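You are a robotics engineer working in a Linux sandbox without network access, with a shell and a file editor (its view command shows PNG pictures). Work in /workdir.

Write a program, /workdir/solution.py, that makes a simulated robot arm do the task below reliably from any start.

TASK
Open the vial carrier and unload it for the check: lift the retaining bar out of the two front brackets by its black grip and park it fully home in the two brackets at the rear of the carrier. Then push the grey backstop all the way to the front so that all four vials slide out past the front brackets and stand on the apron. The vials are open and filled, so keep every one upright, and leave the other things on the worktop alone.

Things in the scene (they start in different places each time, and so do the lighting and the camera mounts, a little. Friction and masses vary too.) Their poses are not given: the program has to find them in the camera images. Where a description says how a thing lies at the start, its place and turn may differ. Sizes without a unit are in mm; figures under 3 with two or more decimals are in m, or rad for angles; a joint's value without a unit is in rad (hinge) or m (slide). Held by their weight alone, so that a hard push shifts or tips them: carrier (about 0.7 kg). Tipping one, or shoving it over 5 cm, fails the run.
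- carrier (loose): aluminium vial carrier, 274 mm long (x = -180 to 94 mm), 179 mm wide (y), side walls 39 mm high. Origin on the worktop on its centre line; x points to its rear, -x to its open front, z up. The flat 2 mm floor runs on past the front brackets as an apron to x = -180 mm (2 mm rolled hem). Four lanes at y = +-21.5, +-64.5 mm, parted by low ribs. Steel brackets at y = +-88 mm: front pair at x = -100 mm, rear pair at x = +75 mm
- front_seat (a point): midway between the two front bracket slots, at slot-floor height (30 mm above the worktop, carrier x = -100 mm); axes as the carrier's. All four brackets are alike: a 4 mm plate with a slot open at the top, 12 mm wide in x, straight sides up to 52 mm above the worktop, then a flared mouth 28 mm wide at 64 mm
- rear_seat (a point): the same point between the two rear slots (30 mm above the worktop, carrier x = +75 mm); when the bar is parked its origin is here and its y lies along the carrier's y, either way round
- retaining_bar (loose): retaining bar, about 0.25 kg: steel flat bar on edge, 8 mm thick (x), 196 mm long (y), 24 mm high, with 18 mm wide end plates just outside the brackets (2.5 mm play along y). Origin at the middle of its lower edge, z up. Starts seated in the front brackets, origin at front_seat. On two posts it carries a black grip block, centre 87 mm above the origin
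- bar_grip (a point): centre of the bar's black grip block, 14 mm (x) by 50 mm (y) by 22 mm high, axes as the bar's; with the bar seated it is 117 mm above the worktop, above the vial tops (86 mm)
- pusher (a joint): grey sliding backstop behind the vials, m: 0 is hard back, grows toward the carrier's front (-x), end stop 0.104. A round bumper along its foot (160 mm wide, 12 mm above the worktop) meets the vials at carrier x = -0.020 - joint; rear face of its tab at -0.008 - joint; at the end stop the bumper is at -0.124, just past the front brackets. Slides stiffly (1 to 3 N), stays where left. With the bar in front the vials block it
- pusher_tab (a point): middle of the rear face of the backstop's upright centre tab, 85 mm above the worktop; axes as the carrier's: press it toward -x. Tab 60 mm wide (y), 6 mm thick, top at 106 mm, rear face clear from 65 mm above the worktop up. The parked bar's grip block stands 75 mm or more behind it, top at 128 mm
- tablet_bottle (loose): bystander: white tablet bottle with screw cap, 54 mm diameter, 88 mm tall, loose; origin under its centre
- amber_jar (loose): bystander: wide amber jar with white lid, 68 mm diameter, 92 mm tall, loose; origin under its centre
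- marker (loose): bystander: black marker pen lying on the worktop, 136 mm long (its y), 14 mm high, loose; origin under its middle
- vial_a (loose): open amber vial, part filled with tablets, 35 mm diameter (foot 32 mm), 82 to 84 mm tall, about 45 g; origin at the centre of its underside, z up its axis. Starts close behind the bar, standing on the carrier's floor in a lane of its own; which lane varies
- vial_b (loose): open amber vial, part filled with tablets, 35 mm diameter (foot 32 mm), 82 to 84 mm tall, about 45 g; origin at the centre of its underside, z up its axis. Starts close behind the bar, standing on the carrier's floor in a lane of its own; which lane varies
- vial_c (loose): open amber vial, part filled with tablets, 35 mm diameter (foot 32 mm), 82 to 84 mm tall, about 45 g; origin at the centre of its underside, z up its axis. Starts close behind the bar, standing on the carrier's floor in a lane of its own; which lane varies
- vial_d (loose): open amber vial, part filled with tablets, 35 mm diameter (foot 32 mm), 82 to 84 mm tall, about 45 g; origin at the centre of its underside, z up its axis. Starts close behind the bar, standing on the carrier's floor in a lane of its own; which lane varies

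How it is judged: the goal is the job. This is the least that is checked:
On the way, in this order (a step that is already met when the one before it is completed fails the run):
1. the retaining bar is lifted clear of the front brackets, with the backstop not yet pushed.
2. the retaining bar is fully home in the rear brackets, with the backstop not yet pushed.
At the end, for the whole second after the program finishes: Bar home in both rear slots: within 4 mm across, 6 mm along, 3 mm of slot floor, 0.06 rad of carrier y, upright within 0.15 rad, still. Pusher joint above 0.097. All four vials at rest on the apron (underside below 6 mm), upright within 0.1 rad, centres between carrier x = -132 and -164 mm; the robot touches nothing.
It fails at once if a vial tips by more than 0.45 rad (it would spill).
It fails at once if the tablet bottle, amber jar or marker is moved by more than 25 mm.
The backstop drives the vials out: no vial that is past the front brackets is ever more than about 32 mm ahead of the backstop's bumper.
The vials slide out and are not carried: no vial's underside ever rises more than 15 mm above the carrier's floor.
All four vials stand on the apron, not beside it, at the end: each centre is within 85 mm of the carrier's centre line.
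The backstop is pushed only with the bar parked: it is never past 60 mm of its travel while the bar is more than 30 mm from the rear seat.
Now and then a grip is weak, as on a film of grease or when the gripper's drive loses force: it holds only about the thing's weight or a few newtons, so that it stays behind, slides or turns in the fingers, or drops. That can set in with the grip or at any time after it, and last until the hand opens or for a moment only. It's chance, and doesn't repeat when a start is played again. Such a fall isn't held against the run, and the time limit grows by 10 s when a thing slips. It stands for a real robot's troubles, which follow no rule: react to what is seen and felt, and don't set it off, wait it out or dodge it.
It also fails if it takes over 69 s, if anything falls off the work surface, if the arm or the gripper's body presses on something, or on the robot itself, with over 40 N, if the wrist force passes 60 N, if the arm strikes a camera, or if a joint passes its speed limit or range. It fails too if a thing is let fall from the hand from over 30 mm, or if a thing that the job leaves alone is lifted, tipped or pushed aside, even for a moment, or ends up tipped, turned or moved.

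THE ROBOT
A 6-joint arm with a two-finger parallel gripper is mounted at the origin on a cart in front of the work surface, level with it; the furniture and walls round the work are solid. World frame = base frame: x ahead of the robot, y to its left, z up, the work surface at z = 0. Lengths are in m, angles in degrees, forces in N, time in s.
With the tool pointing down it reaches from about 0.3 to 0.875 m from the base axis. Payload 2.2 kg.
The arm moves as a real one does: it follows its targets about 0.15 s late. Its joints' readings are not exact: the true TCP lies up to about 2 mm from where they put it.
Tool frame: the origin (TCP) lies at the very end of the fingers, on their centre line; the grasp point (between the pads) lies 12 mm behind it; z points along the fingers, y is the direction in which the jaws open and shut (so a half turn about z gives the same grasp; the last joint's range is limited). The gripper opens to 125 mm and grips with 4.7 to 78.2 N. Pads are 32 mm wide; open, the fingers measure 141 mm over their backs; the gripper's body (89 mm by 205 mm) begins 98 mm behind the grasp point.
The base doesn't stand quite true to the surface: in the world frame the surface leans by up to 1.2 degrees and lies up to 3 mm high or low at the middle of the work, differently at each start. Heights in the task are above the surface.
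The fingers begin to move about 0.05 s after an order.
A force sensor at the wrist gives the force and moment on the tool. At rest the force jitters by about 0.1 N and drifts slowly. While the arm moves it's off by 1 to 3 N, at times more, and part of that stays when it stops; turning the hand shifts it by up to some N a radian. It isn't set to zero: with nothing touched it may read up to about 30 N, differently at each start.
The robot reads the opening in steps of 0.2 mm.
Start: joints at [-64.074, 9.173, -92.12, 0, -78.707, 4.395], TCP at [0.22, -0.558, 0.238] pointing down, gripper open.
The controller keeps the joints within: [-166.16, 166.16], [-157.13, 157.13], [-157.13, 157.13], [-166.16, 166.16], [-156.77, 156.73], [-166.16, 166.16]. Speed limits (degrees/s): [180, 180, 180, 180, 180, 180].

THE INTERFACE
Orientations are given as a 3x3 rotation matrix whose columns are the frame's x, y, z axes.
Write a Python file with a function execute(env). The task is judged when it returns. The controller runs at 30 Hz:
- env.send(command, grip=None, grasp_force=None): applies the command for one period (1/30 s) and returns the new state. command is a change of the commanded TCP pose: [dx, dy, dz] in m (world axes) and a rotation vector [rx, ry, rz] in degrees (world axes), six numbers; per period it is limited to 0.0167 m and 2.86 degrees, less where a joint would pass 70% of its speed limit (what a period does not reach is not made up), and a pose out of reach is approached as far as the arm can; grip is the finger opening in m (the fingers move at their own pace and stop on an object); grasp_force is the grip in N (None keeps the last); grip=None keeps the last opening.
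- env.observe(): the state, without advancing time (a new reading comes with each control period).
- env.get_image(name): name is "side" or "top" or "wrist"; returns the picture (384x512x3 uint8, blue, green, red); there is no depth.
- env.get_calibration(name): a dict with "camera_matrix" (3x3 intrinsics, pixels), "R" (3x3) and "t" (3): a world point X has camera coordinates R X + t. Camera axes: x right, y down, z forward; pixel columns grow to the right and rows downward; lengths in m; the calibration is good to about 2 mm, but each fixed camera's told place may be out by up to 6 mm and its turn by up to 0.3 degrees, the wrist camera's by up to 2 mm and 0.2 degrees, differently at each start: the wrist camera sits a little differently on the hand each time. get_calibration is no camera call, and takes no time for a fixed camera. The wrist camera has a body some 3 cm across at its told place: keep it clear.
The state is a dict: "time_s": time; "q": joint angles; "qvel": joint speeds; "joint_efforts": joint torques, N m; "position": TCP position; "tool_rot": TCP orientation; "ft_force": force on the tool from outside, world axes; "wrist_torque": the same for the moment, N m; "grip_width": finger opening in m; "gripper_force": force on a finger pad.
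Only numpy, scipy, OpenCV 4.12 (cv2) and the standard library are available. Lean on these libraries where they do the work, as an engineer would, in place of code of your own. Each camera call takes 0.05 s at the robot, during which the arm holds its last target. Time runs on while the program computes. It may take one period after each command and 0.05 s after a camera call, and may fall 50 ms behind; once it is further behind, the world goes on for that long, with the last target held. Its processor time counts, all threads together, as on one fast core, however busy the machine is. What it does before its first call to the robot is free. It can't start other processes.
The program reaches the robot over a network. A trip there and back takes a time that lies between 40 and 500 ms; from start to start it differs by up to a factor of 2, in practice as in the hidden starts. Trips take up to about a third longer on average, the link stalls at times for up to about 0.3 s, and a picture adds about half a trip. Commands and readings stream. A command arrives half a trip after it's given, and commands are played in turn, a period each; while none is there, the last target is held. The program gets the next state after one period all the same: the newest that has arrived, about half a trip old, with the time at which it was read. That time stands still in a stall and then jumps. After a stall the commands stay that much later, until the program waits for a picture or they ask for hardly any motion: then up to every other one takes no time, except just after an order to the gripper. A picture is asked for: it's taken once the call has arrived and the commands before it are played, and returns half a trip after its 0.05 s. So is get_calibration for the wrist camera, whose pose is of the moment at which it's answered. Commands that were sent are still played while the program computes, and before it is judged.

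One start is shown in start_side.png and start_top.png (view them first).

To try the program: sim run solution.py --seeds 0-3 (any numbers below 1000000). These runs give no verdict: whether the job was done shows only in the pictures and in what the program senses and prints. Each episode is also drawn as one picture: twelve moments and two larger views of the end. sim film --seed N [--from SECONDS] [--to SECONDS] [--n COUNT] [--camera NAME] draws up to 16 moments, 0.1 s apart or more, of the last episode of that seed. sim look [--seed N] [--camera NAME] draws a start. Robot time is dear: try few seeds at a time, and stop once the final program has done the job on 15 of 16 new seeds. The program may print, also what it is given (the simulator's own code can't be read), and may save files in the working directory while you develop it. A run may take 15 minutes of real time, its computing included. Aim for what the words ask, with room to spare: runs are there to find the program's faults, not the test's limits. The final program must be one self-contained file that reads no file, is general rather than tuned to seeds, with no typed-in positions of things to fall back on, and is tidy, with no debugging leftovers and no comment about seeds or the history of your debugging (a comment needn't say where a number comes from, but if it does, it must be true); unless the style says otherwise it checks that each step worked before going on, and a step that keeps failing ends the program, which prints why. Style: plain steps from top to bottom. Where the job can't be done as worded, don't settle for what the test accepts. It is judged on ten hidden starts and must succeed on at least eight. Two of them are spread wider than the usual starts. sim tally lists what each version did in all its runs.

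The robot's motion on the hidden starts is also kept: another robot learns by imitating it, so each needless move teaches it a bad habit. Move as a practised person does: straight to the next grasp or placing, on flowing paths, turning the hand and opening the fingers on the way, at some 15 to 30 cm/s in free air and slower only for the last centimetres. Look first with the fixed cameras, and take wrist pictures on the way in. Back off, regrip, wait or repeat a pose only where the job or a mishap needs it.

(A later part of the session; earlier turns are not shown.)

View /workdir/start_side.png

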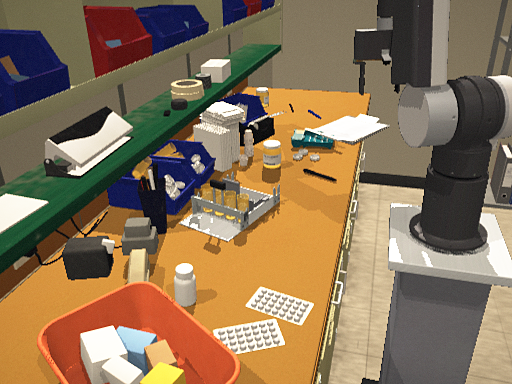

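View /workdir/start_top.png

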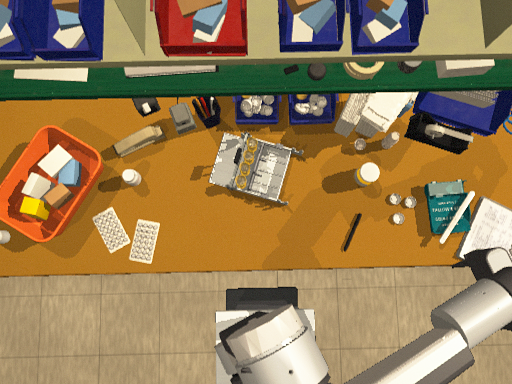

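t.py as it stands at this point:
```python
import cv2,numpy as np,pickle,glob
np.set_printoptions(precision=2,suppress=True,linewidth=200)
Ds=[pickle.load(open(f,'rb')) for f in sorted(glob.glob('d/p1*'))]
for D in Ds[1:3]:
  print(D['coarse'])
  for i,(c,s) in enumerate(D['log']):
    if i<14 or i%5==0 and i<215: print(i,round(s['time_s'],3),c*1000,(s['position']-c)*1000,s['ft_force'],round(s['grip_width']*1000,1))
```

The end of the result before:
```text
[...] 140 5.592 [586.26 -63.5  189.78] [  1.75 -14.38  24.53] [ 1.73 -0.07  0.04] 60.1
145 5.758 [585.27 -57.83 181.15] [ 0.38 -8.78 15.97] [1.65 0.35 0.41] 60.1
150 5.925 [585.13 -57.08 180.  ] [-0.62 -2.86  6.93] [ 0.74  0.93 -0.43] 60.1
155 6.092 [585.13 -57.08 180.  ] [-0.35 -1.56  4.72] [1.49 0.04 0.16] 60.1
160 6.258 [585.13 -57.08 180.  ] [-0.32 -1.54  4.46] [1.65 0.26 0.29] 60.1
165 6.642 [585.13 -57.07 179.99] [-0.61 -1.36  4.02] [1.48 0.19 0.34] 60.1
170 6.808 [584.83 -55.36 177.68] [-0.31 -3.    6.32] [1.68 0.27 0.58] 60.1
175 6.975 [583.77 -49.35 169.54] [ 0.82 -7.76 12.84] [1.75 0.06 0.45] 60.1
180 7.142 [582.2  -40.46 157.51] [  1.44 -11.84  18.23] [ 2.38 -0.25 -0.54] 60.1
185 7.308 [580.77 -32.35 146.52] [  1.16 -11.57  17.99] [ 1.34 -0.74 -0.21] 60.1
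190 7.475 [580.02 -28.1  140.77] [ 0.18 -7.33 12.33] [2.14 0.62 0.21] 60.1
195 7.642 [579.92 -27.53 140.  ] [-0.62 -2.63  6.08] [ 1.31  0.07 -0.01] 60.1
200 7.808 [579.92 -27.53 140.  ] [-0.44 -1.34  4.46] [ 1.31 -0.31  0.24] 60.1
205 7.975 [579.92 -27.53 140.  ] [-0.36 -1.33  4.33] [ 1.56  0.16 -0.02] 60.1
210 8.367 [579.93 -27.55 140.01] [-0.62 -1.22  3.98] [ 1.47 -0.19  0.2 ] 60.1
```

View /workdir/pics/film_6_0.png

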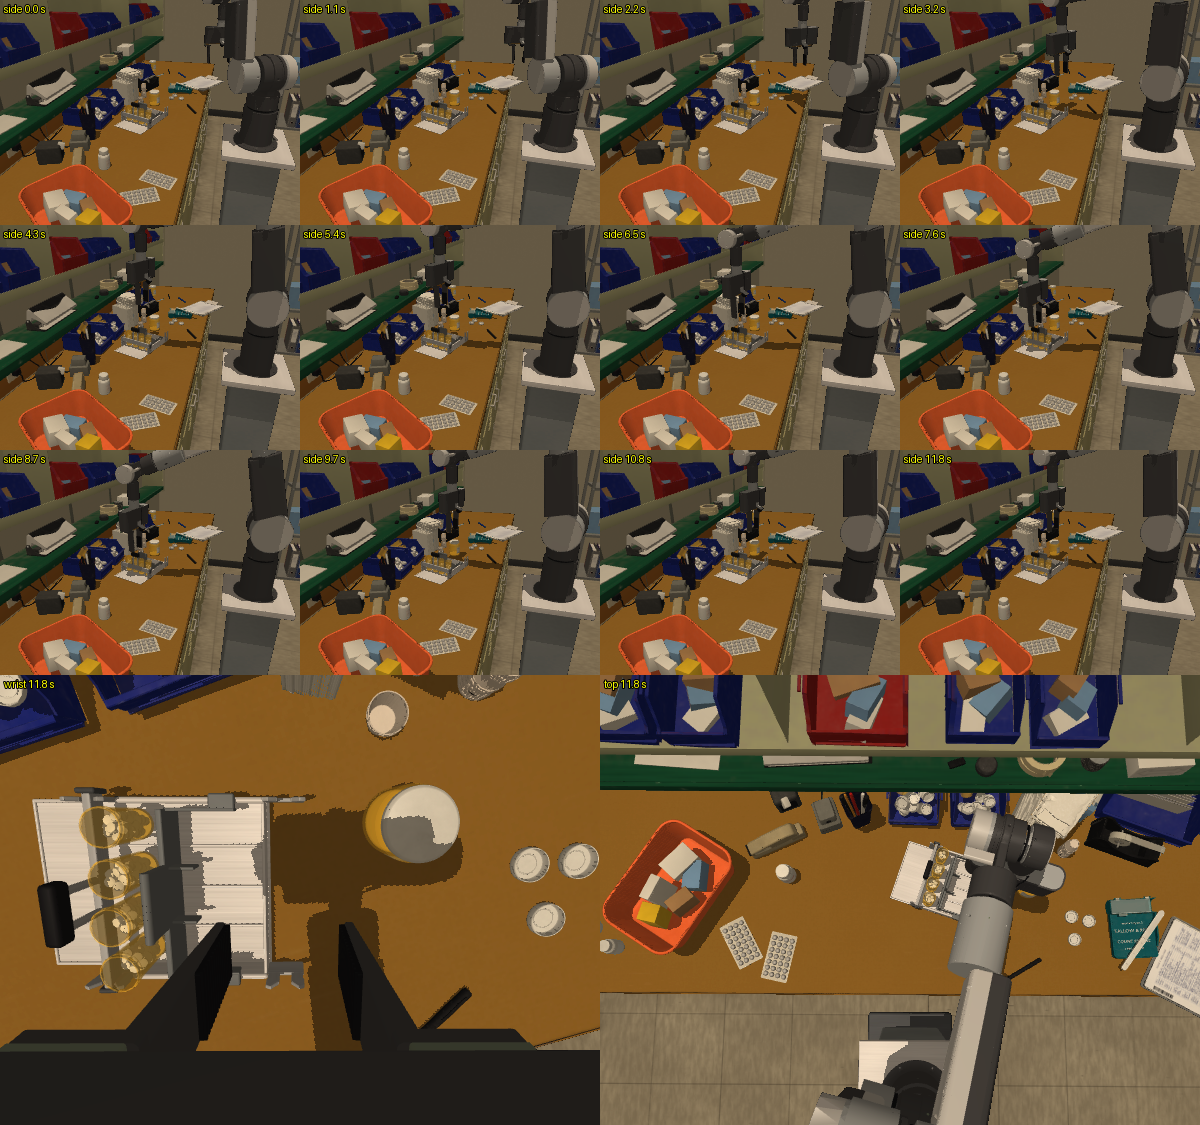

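```bash
cd /workdir; sim film --seed 2 --from 8.1 --to 8.2 --n 1 --camera wrist; sim film --seed 2 --from 3.2 --to 5 --n 4 --camera wrist; python3 -c "
import cv2,numpy as np,pickle,glob
Ds=[pickle.load(open(f,'rb')) for f in sorted(glob.glob('d/p1*'))]
z=lambda im:cv2.resize(im,None,fx=4,fy=4,interpolation=cv2.INTER_LANCZOS4)
cv2.imwrite('a.png',np.vstack([z(Ds[2]['w'][2][0][60:300,140:500]),z(Ds[2]['w'][3][0][60:300,0:360])]))
"
```

View /workdir/a.png

```text
picture: /workdir/pics/part_0_2.png
picture: /workdir/pics/part_1_2.png
```

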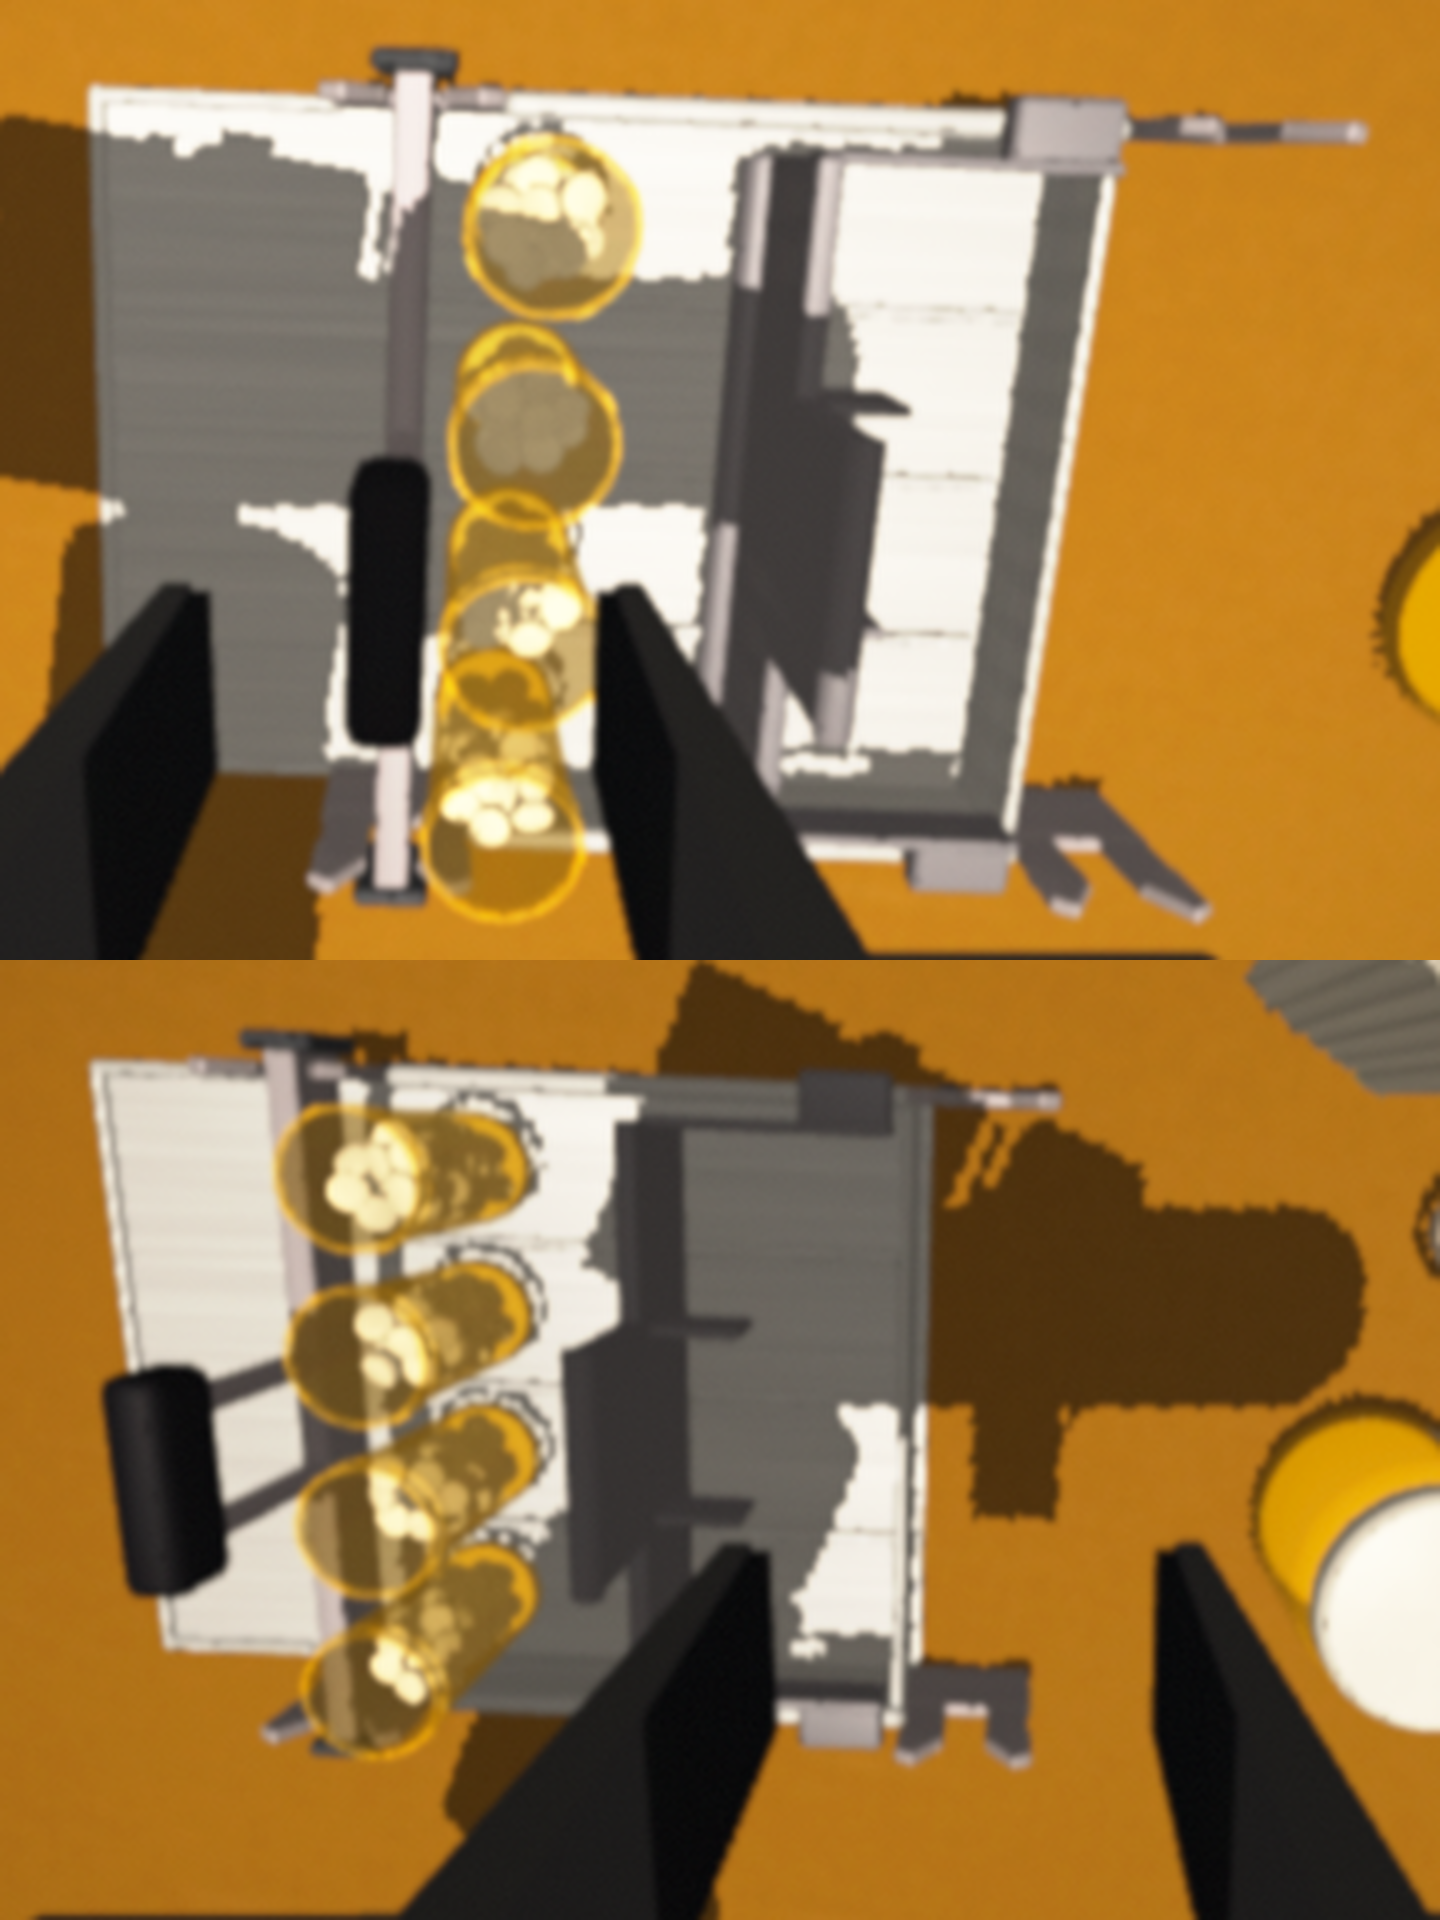

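```bash
cd /workdir; cat > fit.py <<'E'
import itertools, cv2, numpy as np
from scipy.spatial.transform import Rotation
def box(x,y,z): return np.array(list(itertools.product(x,y,z)),float)/1000
def prism(xz,y): return np.array([(x,v,z) for x,z in xz for v in y],float)/1000
def pose(p=(0,0,0),r=(0,0,0)):
    T=np.eye(4);T[:3,:3]=Rotation.from_rotvec(r).as_matrix();T[:3,3]=p;return T
def apply(T,P): return np.asarray(P)@T[:3,:3].T+T[:3,3]
class View:
    def __init__(s,im,K,T):
        s.im=im;s.K=K;s.T=T
        f=im.astype('f');b,g,r=cv2.split(f)
        s.val=f.max(2); s.sat=(r-b)/(s.val+8)
        s.grey=b-0.1*r
    def project(s,P):
        q=apply(s.T,P)@s.K.T;return q[...,:2]/q[...,2:]
def sample(m,uv): 
    uv=uv.astype('f');return cv2.remap(m,uv[...,0],uv[...,1],cv2.INTER_LINEAR,borderMode=cv2.BORDER_REPLICATE)
def outline(v,T,solids,step=3):
    P=[];N=[];ID=[];mask=np.zeros((384*3,512*3),'u1')
    for k,S in enumerate(solids):
        uv=v.project(apply(T,S));h=cv2.convexHull(uv.astype('f'),returnPoints=False)[:,0]
        cv2.fillConvexPoly(mask,np.round((uv[h]*3+1)*16).astype('i4'),1,shift=4)
        for i,j in zip(h,np.roll(h,-1)):
            d=uv[j]-uv[i];L=np.hypot(*d)
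            if L<3: continue
            n=int(L/step+.5);f=(np.arange(n)+.5)/n
            P.append(S[i]+f[:,None]*(S[j]-S[i]));N.append(np.tile([d[1]/L,-d[0]/L],(n,1)));ID+= [(k,i,j,x) for x in f]
    P=np.vstack(P);N=np.vstack(N);uv=v.project(apply(T,P))
    ok=(sample(mask,((uv+N*1)*3+1)[None])[0]==0)&(sample(mask,((uv+N*2.5)*3+1)[None])[0]==0)&(uv>3).all(1)&(uv<[508,380]).all(1)
    return P[ok],N[ok],np.array(ID)[ok]
def edges(v,uv,N,reach,dark=False):
    s=np.arange(-reach-2,reach+2.1,.5);pts=uv[:,None]+s[:,None]*N[:,None]
    val=sample(v.val,pts)
    if dark:
        g=-val; ok=(val[:,:-8]<42)&(val[:,8:]>val[:,:-8]+25)
    else:
        g=sample(v.grey,pts);sat=sample(v.sat,pts)
        ok=(sat[:,8:]>.55)&(sat[:,1:-7]<.45)&(val[:,1:-7]>45)
    d=g[:,2:-6]-g[:,6:-2]; d=g[:,3:-5]-g[:,5:-3]
    pk=np.zeros_like(ok);pk[:,1:-1]=(d[:,1:-1]>=d[:,2:])&(d[:,1:-1]>d[:,:-2])&(d[:,1:-1]>6)
    c=np.where(ok&pk,abs(s[4:-4]),99);i=c.argmin(1).clip(1,d.shape[1]-2);r=np.arange(len(i))
    a,b,e=d[r,i-1],d[r,i],d[r,i+1]
    return s[4:-4][i]+.25*(a-e)/np.minimum(a-2*b+e,-1e-3),c.min(1)<99
def fit(v,T0,solids,sig,reaches=(12,8,5,3,2,2),dark=False):
    x=np.zeros(6);mk=lambda x:T0@pose(x[:3],x[3:])
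    for reach in reaches:
        T=mk(x);P,N,ID=outline(v,T,solids);uv=v.project(apply(T,P))
        off,ok=edges(v,uv,N,reach,dark);P,N,uv,off,ID=P[ok],N[ok],uv[ok],off[ok],ID[ok]
        J=np.array([((v.project(apply(mk(x+e*1e-5),P))-uv)*N).sum(1)/1e-5 for e in np.eye(6)]).T
        dx=np.zeros(6)
        for it in range(5):
            w=1/(1+((off-J@dx)/(reach/4))**2)/1.0
            dx=np.linalg.solve(J.T@(J*w[:,None])+np.diag(1/sig**2),J.T@(w*off)-x/sig**2)
        x+=dx
    return mk(x),dict(ID=ID,N=N,q=uv+off[:,None]*N,res=off-J@dx,frac=ok.mean())
D0=dict(fw=89.5,xr=56,ww=89.5,hr=39,bw=16,tw=19,gx0=28,gx1=46,gy=92,gz=45,hem=4,bw0=16,ez=26,ey=98,ez0=-2)
def carrier(d):
    S=[box((-180,d['xr']),(-d['fw'],d['fw']),(0,d['hem'])),box((-88,d['xr']),(-d['ww'],d['ww']),(0,39))]
    for sy in(1,-1):
        y=(86*sy,90*sy)
        S.append(box((d['gx0'],d['gx1']),(80*sy,d['gy']*sy),(36,d['gz'])))
        for x in(-100,75):
            S.append(box((x-d['bw0'],x+d['bw0']),y,(0,30)))
            for k in(1,-1):
                S.append(box((x+6*k,x+d['bw']*k),y,(30,52)))
                S.append(prism([(x+6*k,52),(x+d['bw']*k,52),(x+d['tw']*k,64),(x+14*k,64)],y))
    S.append(box((-104,-96),(-98,98),(30,54)))
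    for sy in(1,-1): S.append(box((-109,-91),(92.5*sy,d['ey']*sy),(30+d['ez0'],30+d['ez'])))
    return S
def mkview(im,c):
    T=np.eye(4);T[:3,:3]=c['R'];T[:3,3]=c['t'];return View(im,c['camera_matrix'],T)
def draw(v,T,S,info=None,k=4):
    o=cv2.resize(v.im,None,fx=k,fy=k,interpolation=cv2.INTER_CUBIC)
    P,N,_=outline(v,T,S,1)
    for p in v.project(apply(T,P)): cv2.circle(o,tuple(np.round((p+.5)*k-.5).astype(int)),1,(255,0,0),-1)
    if info:
        for p in info['q']: cv2.circle(o,tuple(np.round((p+.5)*k-.5).astype(int)),2,(0,255,0),-1)
    return o
E
cat > t.py <<'E'
from fit import *
import pickle,glob,time
np.set_printoptions(precision=2,suppress=True,linewidth=200)
Ds=[pickle.load(open(f,'rb')) for f in sorted(glob.glob('d/p1*'))]
S=carrier(D0);sig=np.array([.02,.02,.005,.012,.012,.1])
pr=lambda T:np.r_[T[:3,3]*1000,Rotation.from_matrix(T[:3,:3]).as_euler('xyz',degrees=True)]
O=[]
for D in Ds:
    x,y,a=D['coarse'];T=pose((x,y,0),(0,0,a));v=mkview(*D['top'])
    T,i=fit(v,T,S,sig*[1,1,.3,.1,.1,1],(4,3,2,2));print('top',pr(T),i['frac'],i['res'].std())
    for im,c,s in D['w']:
        v=mkview(im,c);t=time.time();W,i=fit(v,T,S,sig);print(pr(W),i['frac'],i['res'].std(),time.time()-t)
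        O.append(draw(v,W,S,i))
cv2.imwrite('a.png',np.vstack([O[10][240:1200,560:2000],O[11][240:1200,:1440]]))
E
python3 t.py
```

View /workdir/a.png

```text
top [541.7  168.18   0.52  -0.     0.   -65.1 ] 0.9923076923076923 0.3754384697503563
[544.35 162.57   4.34  -1.1   -0.77 -65.28] 0.8158730158730159 0.4802917646320168 0.07549285888671875
[544.02 163.36   1.74  -1.14  -0.65 -65.31] 0.7967032967032966 0.5818819179245506 0.07726120948791504
[543.61 163.14   0.23  -1.51  -0.03 -65.43] 0.7793764988009593 0.643110048252134 0.07757997512817383
[546.61 159.3    6.97  -0.33  -0.05 -65.52] 0.7252475247524752 0.5039534682012998 0.05695843696594238
top [ 585.14 -122.24    0.35   -0.      0.   -108.39] 0.9652173913043478 0.4125168577807701
[ 581.03 -122.13    5.39   -0.44   -0.01 -108.05] 0.7492537313432835 0.5272979696640231 0.05871152877807617
[ 581.21 -121.35    4.03   -0.44   -0.29 -108.05] 0.7963446475195822 0.606926977067333 0.05804586410522461
[ 580.87 -121.35    2.23   -0.61    0.1  -108.13] 0.7431192660550459 0.6372438402169919 0.05436229705810547
[ 580.81 -126.36    8.68    0.34    0.51 -108.33] 0.7196467991169978 0.6604240493854029 0.055306434631347656
top [ 598.73 -128.46    0.15    0.     -0.    -82.05] 0.9732142857142857 0.4321388590760776
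[ 599.33 -123.47    3.25    0.55   -0.68  -82.21] 0.8070175438596491 0.5234136427175654 0.051603078842163086
[ 599.14 -122.82    1.32    0.55   -0.6   -82.23] 0.8203125 0.6309982041827951 0.05273842811584473
[ 598.92 -122.65   -0.      0.36   -0.38  -82.26] 0.7893518518518519 0.6970282679664761 0.052338600158691406
[ 600.94 -127.23    6.23    1.53   -0.05  -82.42] 0.7307692307692307 0.5112589646250932 0.0523371696472168
top [ 532.25  -83.87    0.55    0.      0.   -104.59] 0.9767441860465116 0.45087265503460394
[ 526.77  -86.11    2.06   -0.12   -0.16 -104.79] 0.778393351800554 0.6047161823660432 0.04758334159851074
[ 526.58  -85.01    0.41   -0.27   -0.26 -104.73] 0.7636363636363637 0.6332894093389391 0.05424666404724121
[ 526.3   -84.71   -1.05   -0.67    0.1  -104.79] 0.7213114754098361 0.6381977018448568 0.056014299392700195
[ 526.81  -90.32    4.58    0.66    0.48 -105.01] 0.6969026548672567 0.49761682378198535 0.05020546913146973
```

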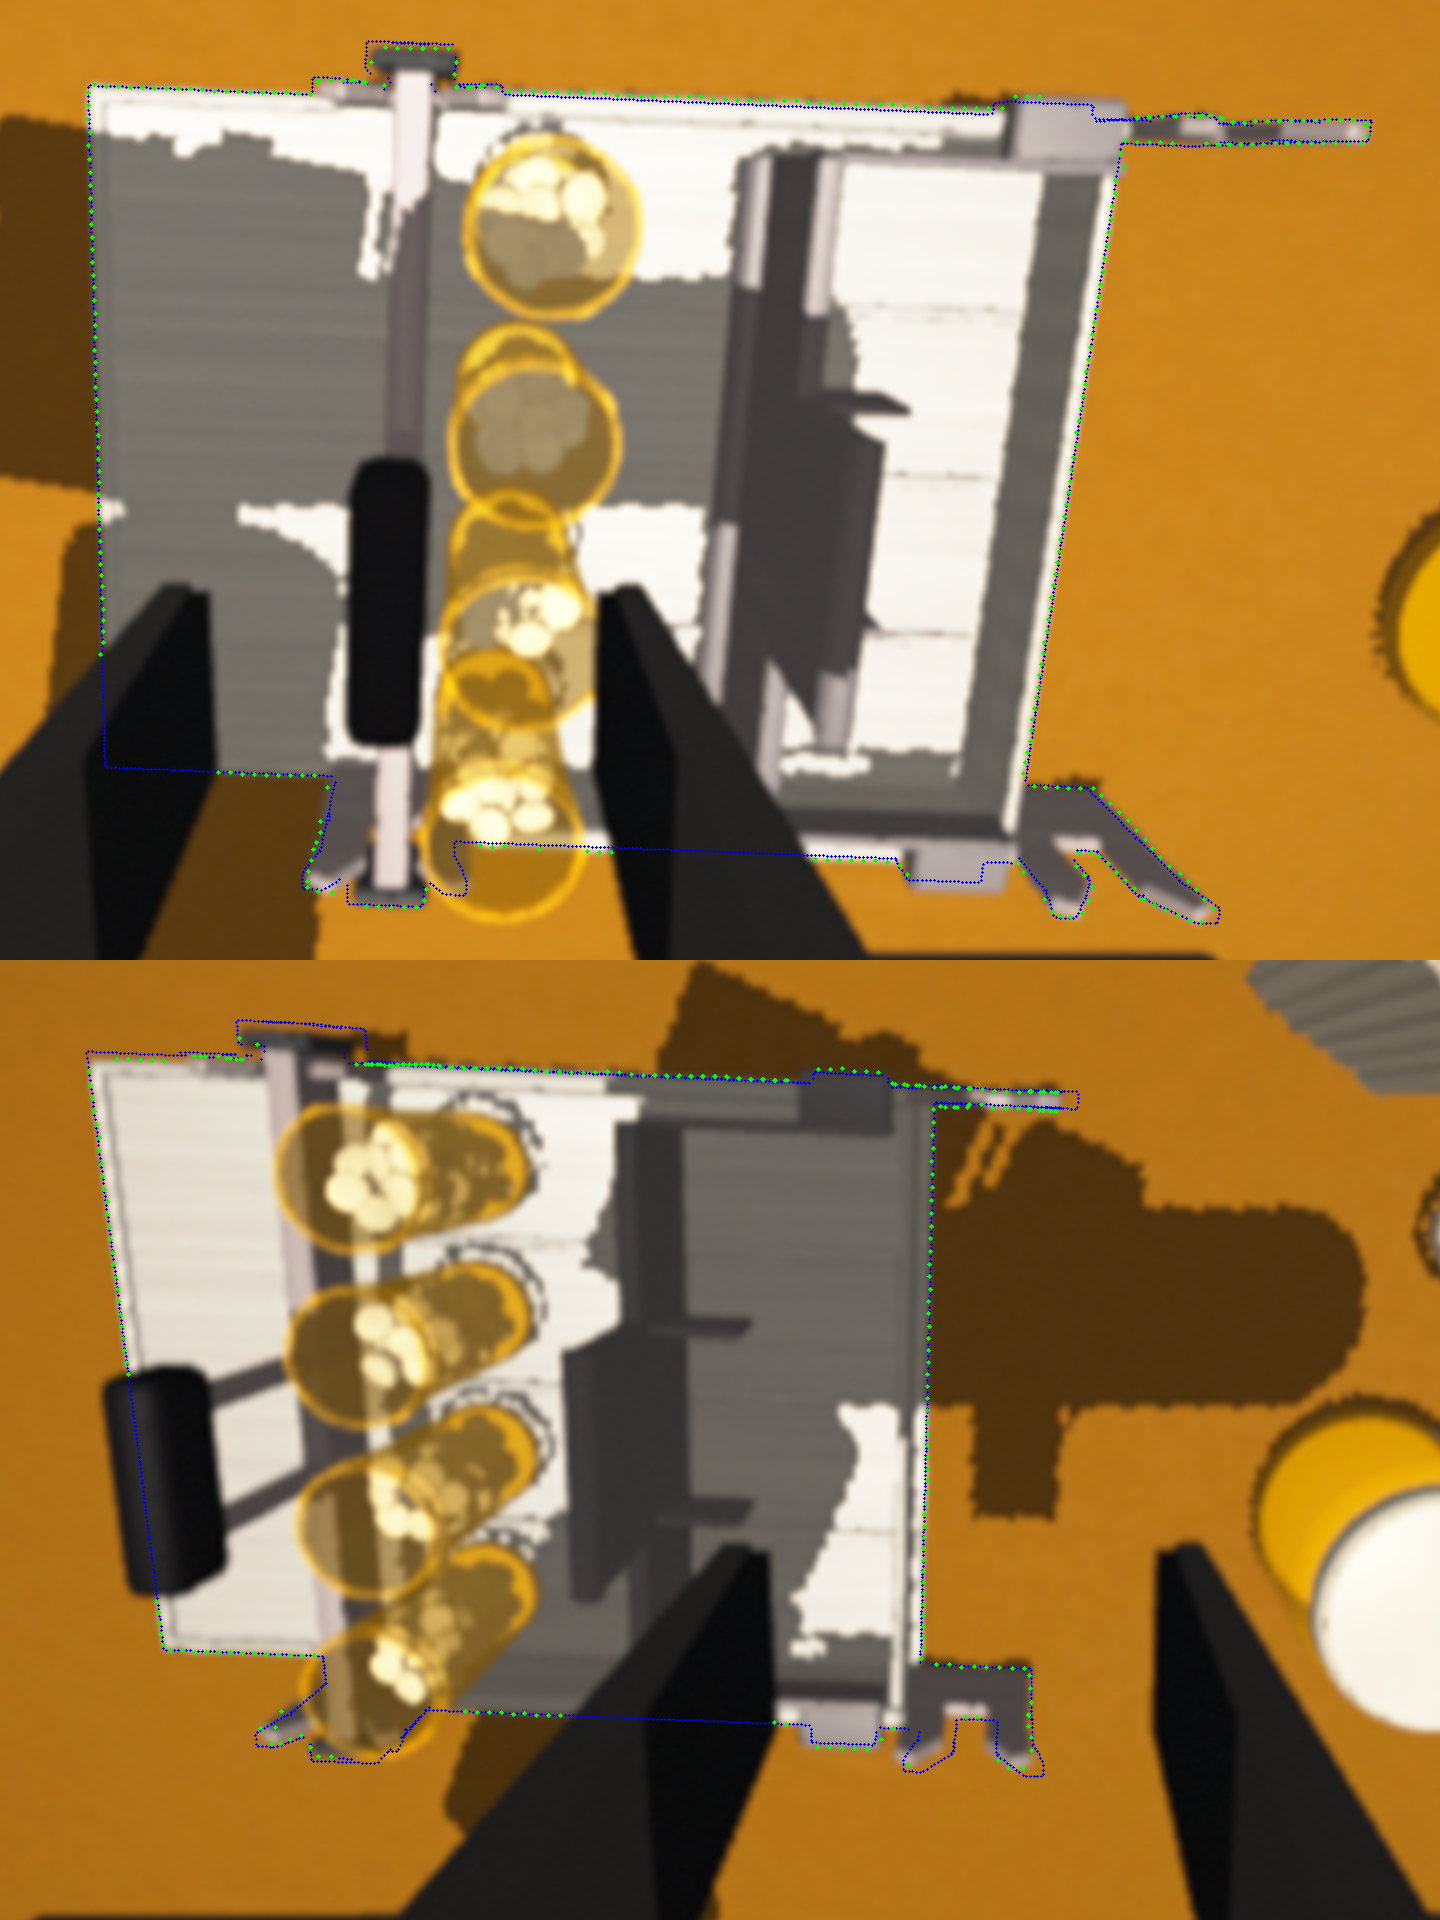

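```bash
cd /workdir; cat > t.py <<'E'
from fit import *
import pickle,glob,time
from scipy.optimize import least_squares
np.set_printoptions(precision=2,suppress=True,linewidth=200)
Ds=[pickle.load(open(f,'rb')) for f in sorted(glob.glob('d/p1*'))]
D0.update(gx0=27,gx1=48,gz=50,xr=54,tw=18,wz=39,xf=-180,k1=0,fs=0,bias=0,wi=89.5,bz=64)
def carrier(d):
    S=[box((-180,d['xr']),(-d['fw'],d['fw']),(0,d['hem'])),box((-88,d['xr']),(-d['ww'],d['ww']),(0,d['wz']))]
    for sy in(1,-1):
        y=(86*sy,90*sy)
        S.append(box((d['gx0'],d['gx1']),(80*sy,d['gy']*sy),(36,d['gz'])))
        for x in(-100,75):
            S.append(box((x-d['bw0'],x+d['bw0']),y,(0,30)))
            for k in(1,-1):
                S.append(box((x+6*k,x+d['bw']*k),y,(30,52)))
                S.append(prism([(x+6*k,52),(x+d['bw']*k,52),(x+d['tw']*k,d['bz']),(x+14*k,64)],y))
    S.append(box((-104,-96),(-98,98),(30,54)))
    for sy in(1,-1): S.append(box((-109,-91),(92.5*sy,d['ey']*sy),(30+d['ez0'],30+d['ez'])))
    return S
import sys
keys=[k for k in D0 if k not in ('hr','xf','wi')+tuple(sys.argv[1:])];d=dict(D0)
sig=np.array([.02,.02,.005,.012,.012,.1])
pr=lambda T:np.r_[T[:3,3]*1000,Rotation.from_matrix(T[:3,:3]).as_euler('xyz',degrees=True)]
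V=[[mkview(im,c) for im,c,s in D['w']] for D in Ds]
T0=[]
for D,vs in zip(Ds,V):
    x,y,a=D['coarse'];T=fit(mkview(*D['top']),pose((x,y,0),(0,0,a)),carrier(d),sig*[1,1,.3,.1,.1,1],(4,3,2,2))[0]
    T0.append(fit(vs[1],T,carrier(d),sig)[0])
x=np.r_[[D0[k] for k in keys],np.zeros(12*len(Ds))];nk=len(keys)
for it in range(4):
    d.update(zip(keys,x));S=carrier(d);C=[]
    for j,vs in enumerate(V):
        for v in vs:
            W,i=fit(v,T0[j],S,sig,(6,4,3,2,2));C.append((j,v,i))
    def f(x):
        e=dict(d);e.update(zip(keys,x));S=carrier(e);S=np.array(S);R=[]
        for j,v,i in C:
            p=x[nk+12*j:nk+12*j+12]/1000;ID=i['ID'];k,a,b=ID[:,:3].astype(int).T
            P=S[k,a]+ID[:,3:]*(S[k,b]-S[k,a])
            q=apply(pose(p[6:9],p[9:])@v.T@T0[j]@pose(p[:3],p[3:6]),P);q=q[:,:2]/q[:,2:]
            q=q*(1+e['fs']/100+e['k1']/100*(q**2).sum(1,keepdims=True));uv=q*v.K[0,0]+v.K[:2,2]
            R.append(((uv-i['q'])*i['N']).sum(1)+e['bias'])
        pp=x[nk:].reshape(-1,12)
        return np.r_[np.concatenate(R),(pp[:,6:9]/1.5).ravel()*.5,(pp[:,9:]/2.5).ravel()*.5,(x[:nk]-[D0[k] for k in keys])*.1]
    r=least_squares(f,x,loss='soft_l1',f_scale=.4,diff_step=None,max_nfev=15);x=r.x
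    print({k:round(float(v),2) for k,v in zip(keys,x)},np.median(abs(r.fun)))
print(x[nk:].reshape(-1,12))
d.update(zip(keys,x));S=carrier(d);O=[]
for j,vs in enumerate(V):
    p=x[nk+12*j:nk+12*j+12]/1000;print('joint',pr(T0[j]@pose(p[:3],p[3:6])))
    for v in vs:
        W,i=fit(v,T0[j],S,sig);print(pr(W),i['frac'],i['res'].std());O.append(draw(v,W,S,i))
cv2.imwrite('a.png',np.vstack([O[10][240:1200,560:2000],O[11][240:1200,:1440]]))
E
python3 t.py; python3 t.py k1 fs
```

View /workdir/a.png

```text
{'fw': 90.82, 'xr': 59.99, 'ww': 91.48, 'bw': 17.16, 'tw': 17.66, 'gx0': 28.31, 'gx1': 51.17, 'gy': 93.38, 'gz': 46.17, 'hem': -2.67, 'bw0': 18.18, 'ez': 21.45, 'ey': 98.26, 'ez0': -5.9, 'wz': 28.81, 'k1': 1.32, 'fs': 0.6, 'bias': 0.22, 'bz': 60.26} 0.35447086660698063
{'fw': 90.17, 'xr': 60.24, 'ww': 91.32, 'bw': 18.06, 'tw': 18.57, 'gx0': 28.62, 'gx1': 51.02, 'gy': 93.4, 'gz': 45.84, 'hem': -9.76, 'bw0': 18.61, 'ez': 21.83, 'ey': 97.75, 'ez0': -0.52, 'wz': 25.91, 'k1': -0.01, 'fs': -1.81, 'bias': 0.0, 'bz': 58.39} 0.22926403607409848
{'fw': 90.03, 'xr': 60.23, 'ww': 91.23, 'bw': 18.2, 'tw': 18.79, 'gx0': 28.6, 'gx1': 50.85, 'gy': 93.33, 'gz': 45.84, 'hem': -8.68, 'bw0': 18.6, 'ez': 21.69, 'ey': 97.66, 'ez0': -1.52, 'wz': 25.25, 'k1': -0.16, 'fs': -1.97, 'bias': -0.01, 'bz': 58.43} 0.23204365961970597
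{'fw': 90.03, 'xr': 60.19, 'ww': 91.23, 'bw': 18.2, 'tw': 18.83, 'gx0': 28.59, 'gx1': 50.81, 'gy': 93.34, 'gz': 45.81, 'hem': -8.83, 'bw0': 18.58, 'ez': 21.75, 'ey': 97.63, 'ez0': -1.91, 'wz': 25.35, 'k1': -0.16, 'fs': -1.9, 'bias': -0.0, 'bz': 58.43} 0.23448625615570118
[[  0.83  -0.4    6.6   -9.7    5.32   0.01  -0.     0.04  -0.05   3.78  -4.59  -0.7 ]
 [  1.88  -1.46   6.5  -11.79   4.14   1.06   0.01   0.04  -0.04   6.81  -7.45  -0.5 ]
 [  0.86  -0.36   6.51  -3.95   2.72   1.51   0.     0.05  -0.06   4.5   -5.11  -1.12]
 [ -0.45  -0.69   6.17  -8.49   8.58   4.62   0.     0.05  -0.07   4.72  -1.6    2.46]]
joint [544.57 161.53  10.49  -1.52   0.09 -65.35]
[543.35 163.77   2.44  -1.44  -0.25 -65.3 ] 0.7483660130718954 0.43637361405828956
[543.49 163.31   2.89  -1.35   0.1  -65.32] 0.7944444444444444 0.36585470069228315
[543.83 162.95   4.07  -1.14   0.14 -65.35] 0.7976190476190477 0.4288965930368843
[543.84 162.8    3.52  -1.28   0.35 -65.38] 0.7786259541984732 0.440340422803071
joint [ 579.06 -123.84   12.43   -0.9     0.43 -108.  ]
[ 581.35 -120.57    3.77   -0.68    0.42 -108.02] 0.6942675159235668 0.39765665669237643
[ 580.98 -121.05    4.67   -0.59    0.57 -108.03] 0.7613941018766756 0.34769027249125045
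[ 580.65 -121.71    5.48   -0.44    0.65 -108.08] 0.7685393258426966 0.4031580802537985
[ 581.01 -121.73    5.45   -0.53    0.76 -108.02] 0.7418546365914787 0.3758420599481553
joint [ 599.17 -124.74    9.85    0.61   -0.1   -82.15]
[ 598.71 -121.98    1.29    0.45   -0.15  -82.15] 0.7507692307692307 0.35881084883369524
[ 598.85 -122.61    2.34    0.73    0.01  -82.16] 0.8196286472148541 0.385356069369894
[ 599.12 -122.93    3.34    1.01   -0.09  -82.15] 0.8321995464852607 0.40795664888085437
[ 598.98 -123.02    2.65    0.78    0.22  -82.1 ] 0.801452784503632 0.3769773808737445
joint [ 526.1   -85.58    8.55   -0.43    0.67 -104.54]
[ 526.65  -84.52    0.2    -0.37    0.34 -104.71] 0.726984126984127 0.42614937113376605
[ 526.32  -84.72    1.04   -0.27    0.56 -104.67] 0.77088948787062 0.42366361016196236
[ 526.34  -85.04    2.24   -0.08    0.43 -104.67] 0.7727272727272727 0.4423584920059595
[ 526.65  -85.66    1.09   -0.14    0.71 -104.67] 0.7555555555555555 0.4354120157100911
{'fw': 90.56, 'xr': 59.79, 'ww': 91.35, 'bw': 17.17, 'tw': 17.77, 'gx0': 28.07, 'gx1': 50.91, 'gy': 93.27, 'gz': 46.4, 'hem': -0.45, 'bw0': 17.97, 'ez': 22.22, 'ey': 98.09, 'ez0': -5.34, 'wz': 28.28, 'bias': 0.19, 'bz': 60.54} 0.3428387213753575
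{'fw': 89.97, 'xr': 59.88, 'ww': 91.17, 'bw': 18.03, 'tw': 18.56, 'gx0': 28.18, 'gx1': 51.19, 'gy': 93.39, 'gz': 46.0, 'hem': -11.23, 'bw0': 18.33, 'ez': 22.36, 'ey': 97.77, 'ez0': -1.7, 'wz': 26.34, 'bias': 0.05, 'bz': 59.55} 0.23261996708340718
{'fw': 89.9, 'xr': 59.84, 'ww': 91.12, 'bw': 18.1, 'tw': 18.7, 'gx0': 28.52, 'gx1': 51.12, 'gy': 93.32, 'gz': 46.06, 'hem': -10.89, 'bw0': 18.32, 'ez': 22.62, 'ey': 97.65, 'ez0': -0.93, 'wz': 26.12, 'bias': 0.04, 'bz': 59.29} 0.23655956014263563
{'fw': 89.88, 'xr': 59.86, 'ww': 91.12, 'bw': 18.07, 'tw': 18.7, 'gx0': 28.49, 'gx1': 51.1, 'gy': 93.35, 'gz': 46.02, 'hem': -10.71, 'bw0': 18.34, 'ez': 22.54, 'ey': 97.67, 'ez0': -1.12, 'wz': 26.08, 'bias': 0.04, 'bz': 59.4} 0.23670247004874806
[[-0.65 -0.32 -0.67 -6.04  7.57 -0.12 -0.01  0.04 -0.06 -0.23 -0.51  0.05]
 [ 0.43 -1.39 -0.75 -7.74  6.46  1.11  0.01  0.04 -0.04  2.66 -3.25  0.32]
 [-0.62 -0.31 -0.7   0.03  4.91  1.28  0.    0.05 -0.06 -0.07 -1.02 -0.33]
 [-2.01 -0.84 -1.2  -5.48 11.55  4.4  -0.    0.05 -0.07  1.08  2.73  3.15]]
joint [543.92 162.84   3.22  -1.31   0.22 -65.35]
[543.46 163.67   2.61  -1.38  -0.2  -65.33] 0.732484076433121 0.42138843946174115
[543.56 163.31   2.98  -1.29   0.1  -65.34] 0.8021978021978022 0.3702056114764354
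[543.83 162.98   3.94  -1.2    0.15 -65.38] 0.7852028639618138 0.3938093411973605
[543.98 162.56   3.69  -1.26   0.44 -65.38] 0.7791878172588832 0.41273517806865645
joint [ 579.55 -122.45    5.19   -0.67    0.56 -108.  ]
[ 581.38 -120.72    3.99   -0.59    0.45 -108.02] 0.6809815950920245 0.38820710704302025
[ 581.05 -121.1     4.85   -0.52    0.55 -108.03] 0.7572559366754618 0.3261239214492872
[ 580.7  -121.71    5.41   -0.43    0.64 -108.09] 0.7707865168539326 0.3952248725167642
[ 580.98 -122.01    5.68   -0.48    0.81 -108.03] 0.735 0.3705071679555817
joint [ 599.13 -123.28    2.63    0.84    0.03  -82.16]
[ 598.78 -122.13    1.46    0.48   -0.06  -82.17] 0.7575757575757576 0.3658042110249761
[ 598.93 -122.62    2.45    0.79    0.    -82.17] 0.8188976377952756 0.3527607655230374
[ 599.15 -122.9     3.31    1.01   -0.09  -82.16] 0.834841628959276 0.39505380014003644
[ 599.06 -123.25    2.85    0.81    0.27  -82.11] 0.8009592326139089 0.3396436372600163
joint [ 526.36  -84.01    1.19   -0.26    0.84 -104.55]
[ 526.69  -84.66    0.44   -0.34    0.37 -104.72] 0.7165605095541401 0.42607672635047034
[ 526.38  -84.76    1.14   -0.24    0.56 -104.69] 0.7657894736842106 0.4369898822929386
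[ 526.35  -85.04    2.12   -0.15    0.53 -104.69] 0.7795454545454545 0.4537436846979127
[ 526.63  -85.95    1.3    -0.12    0.79 -104.69] 0.7610837438423645 0.42462461466765705
```

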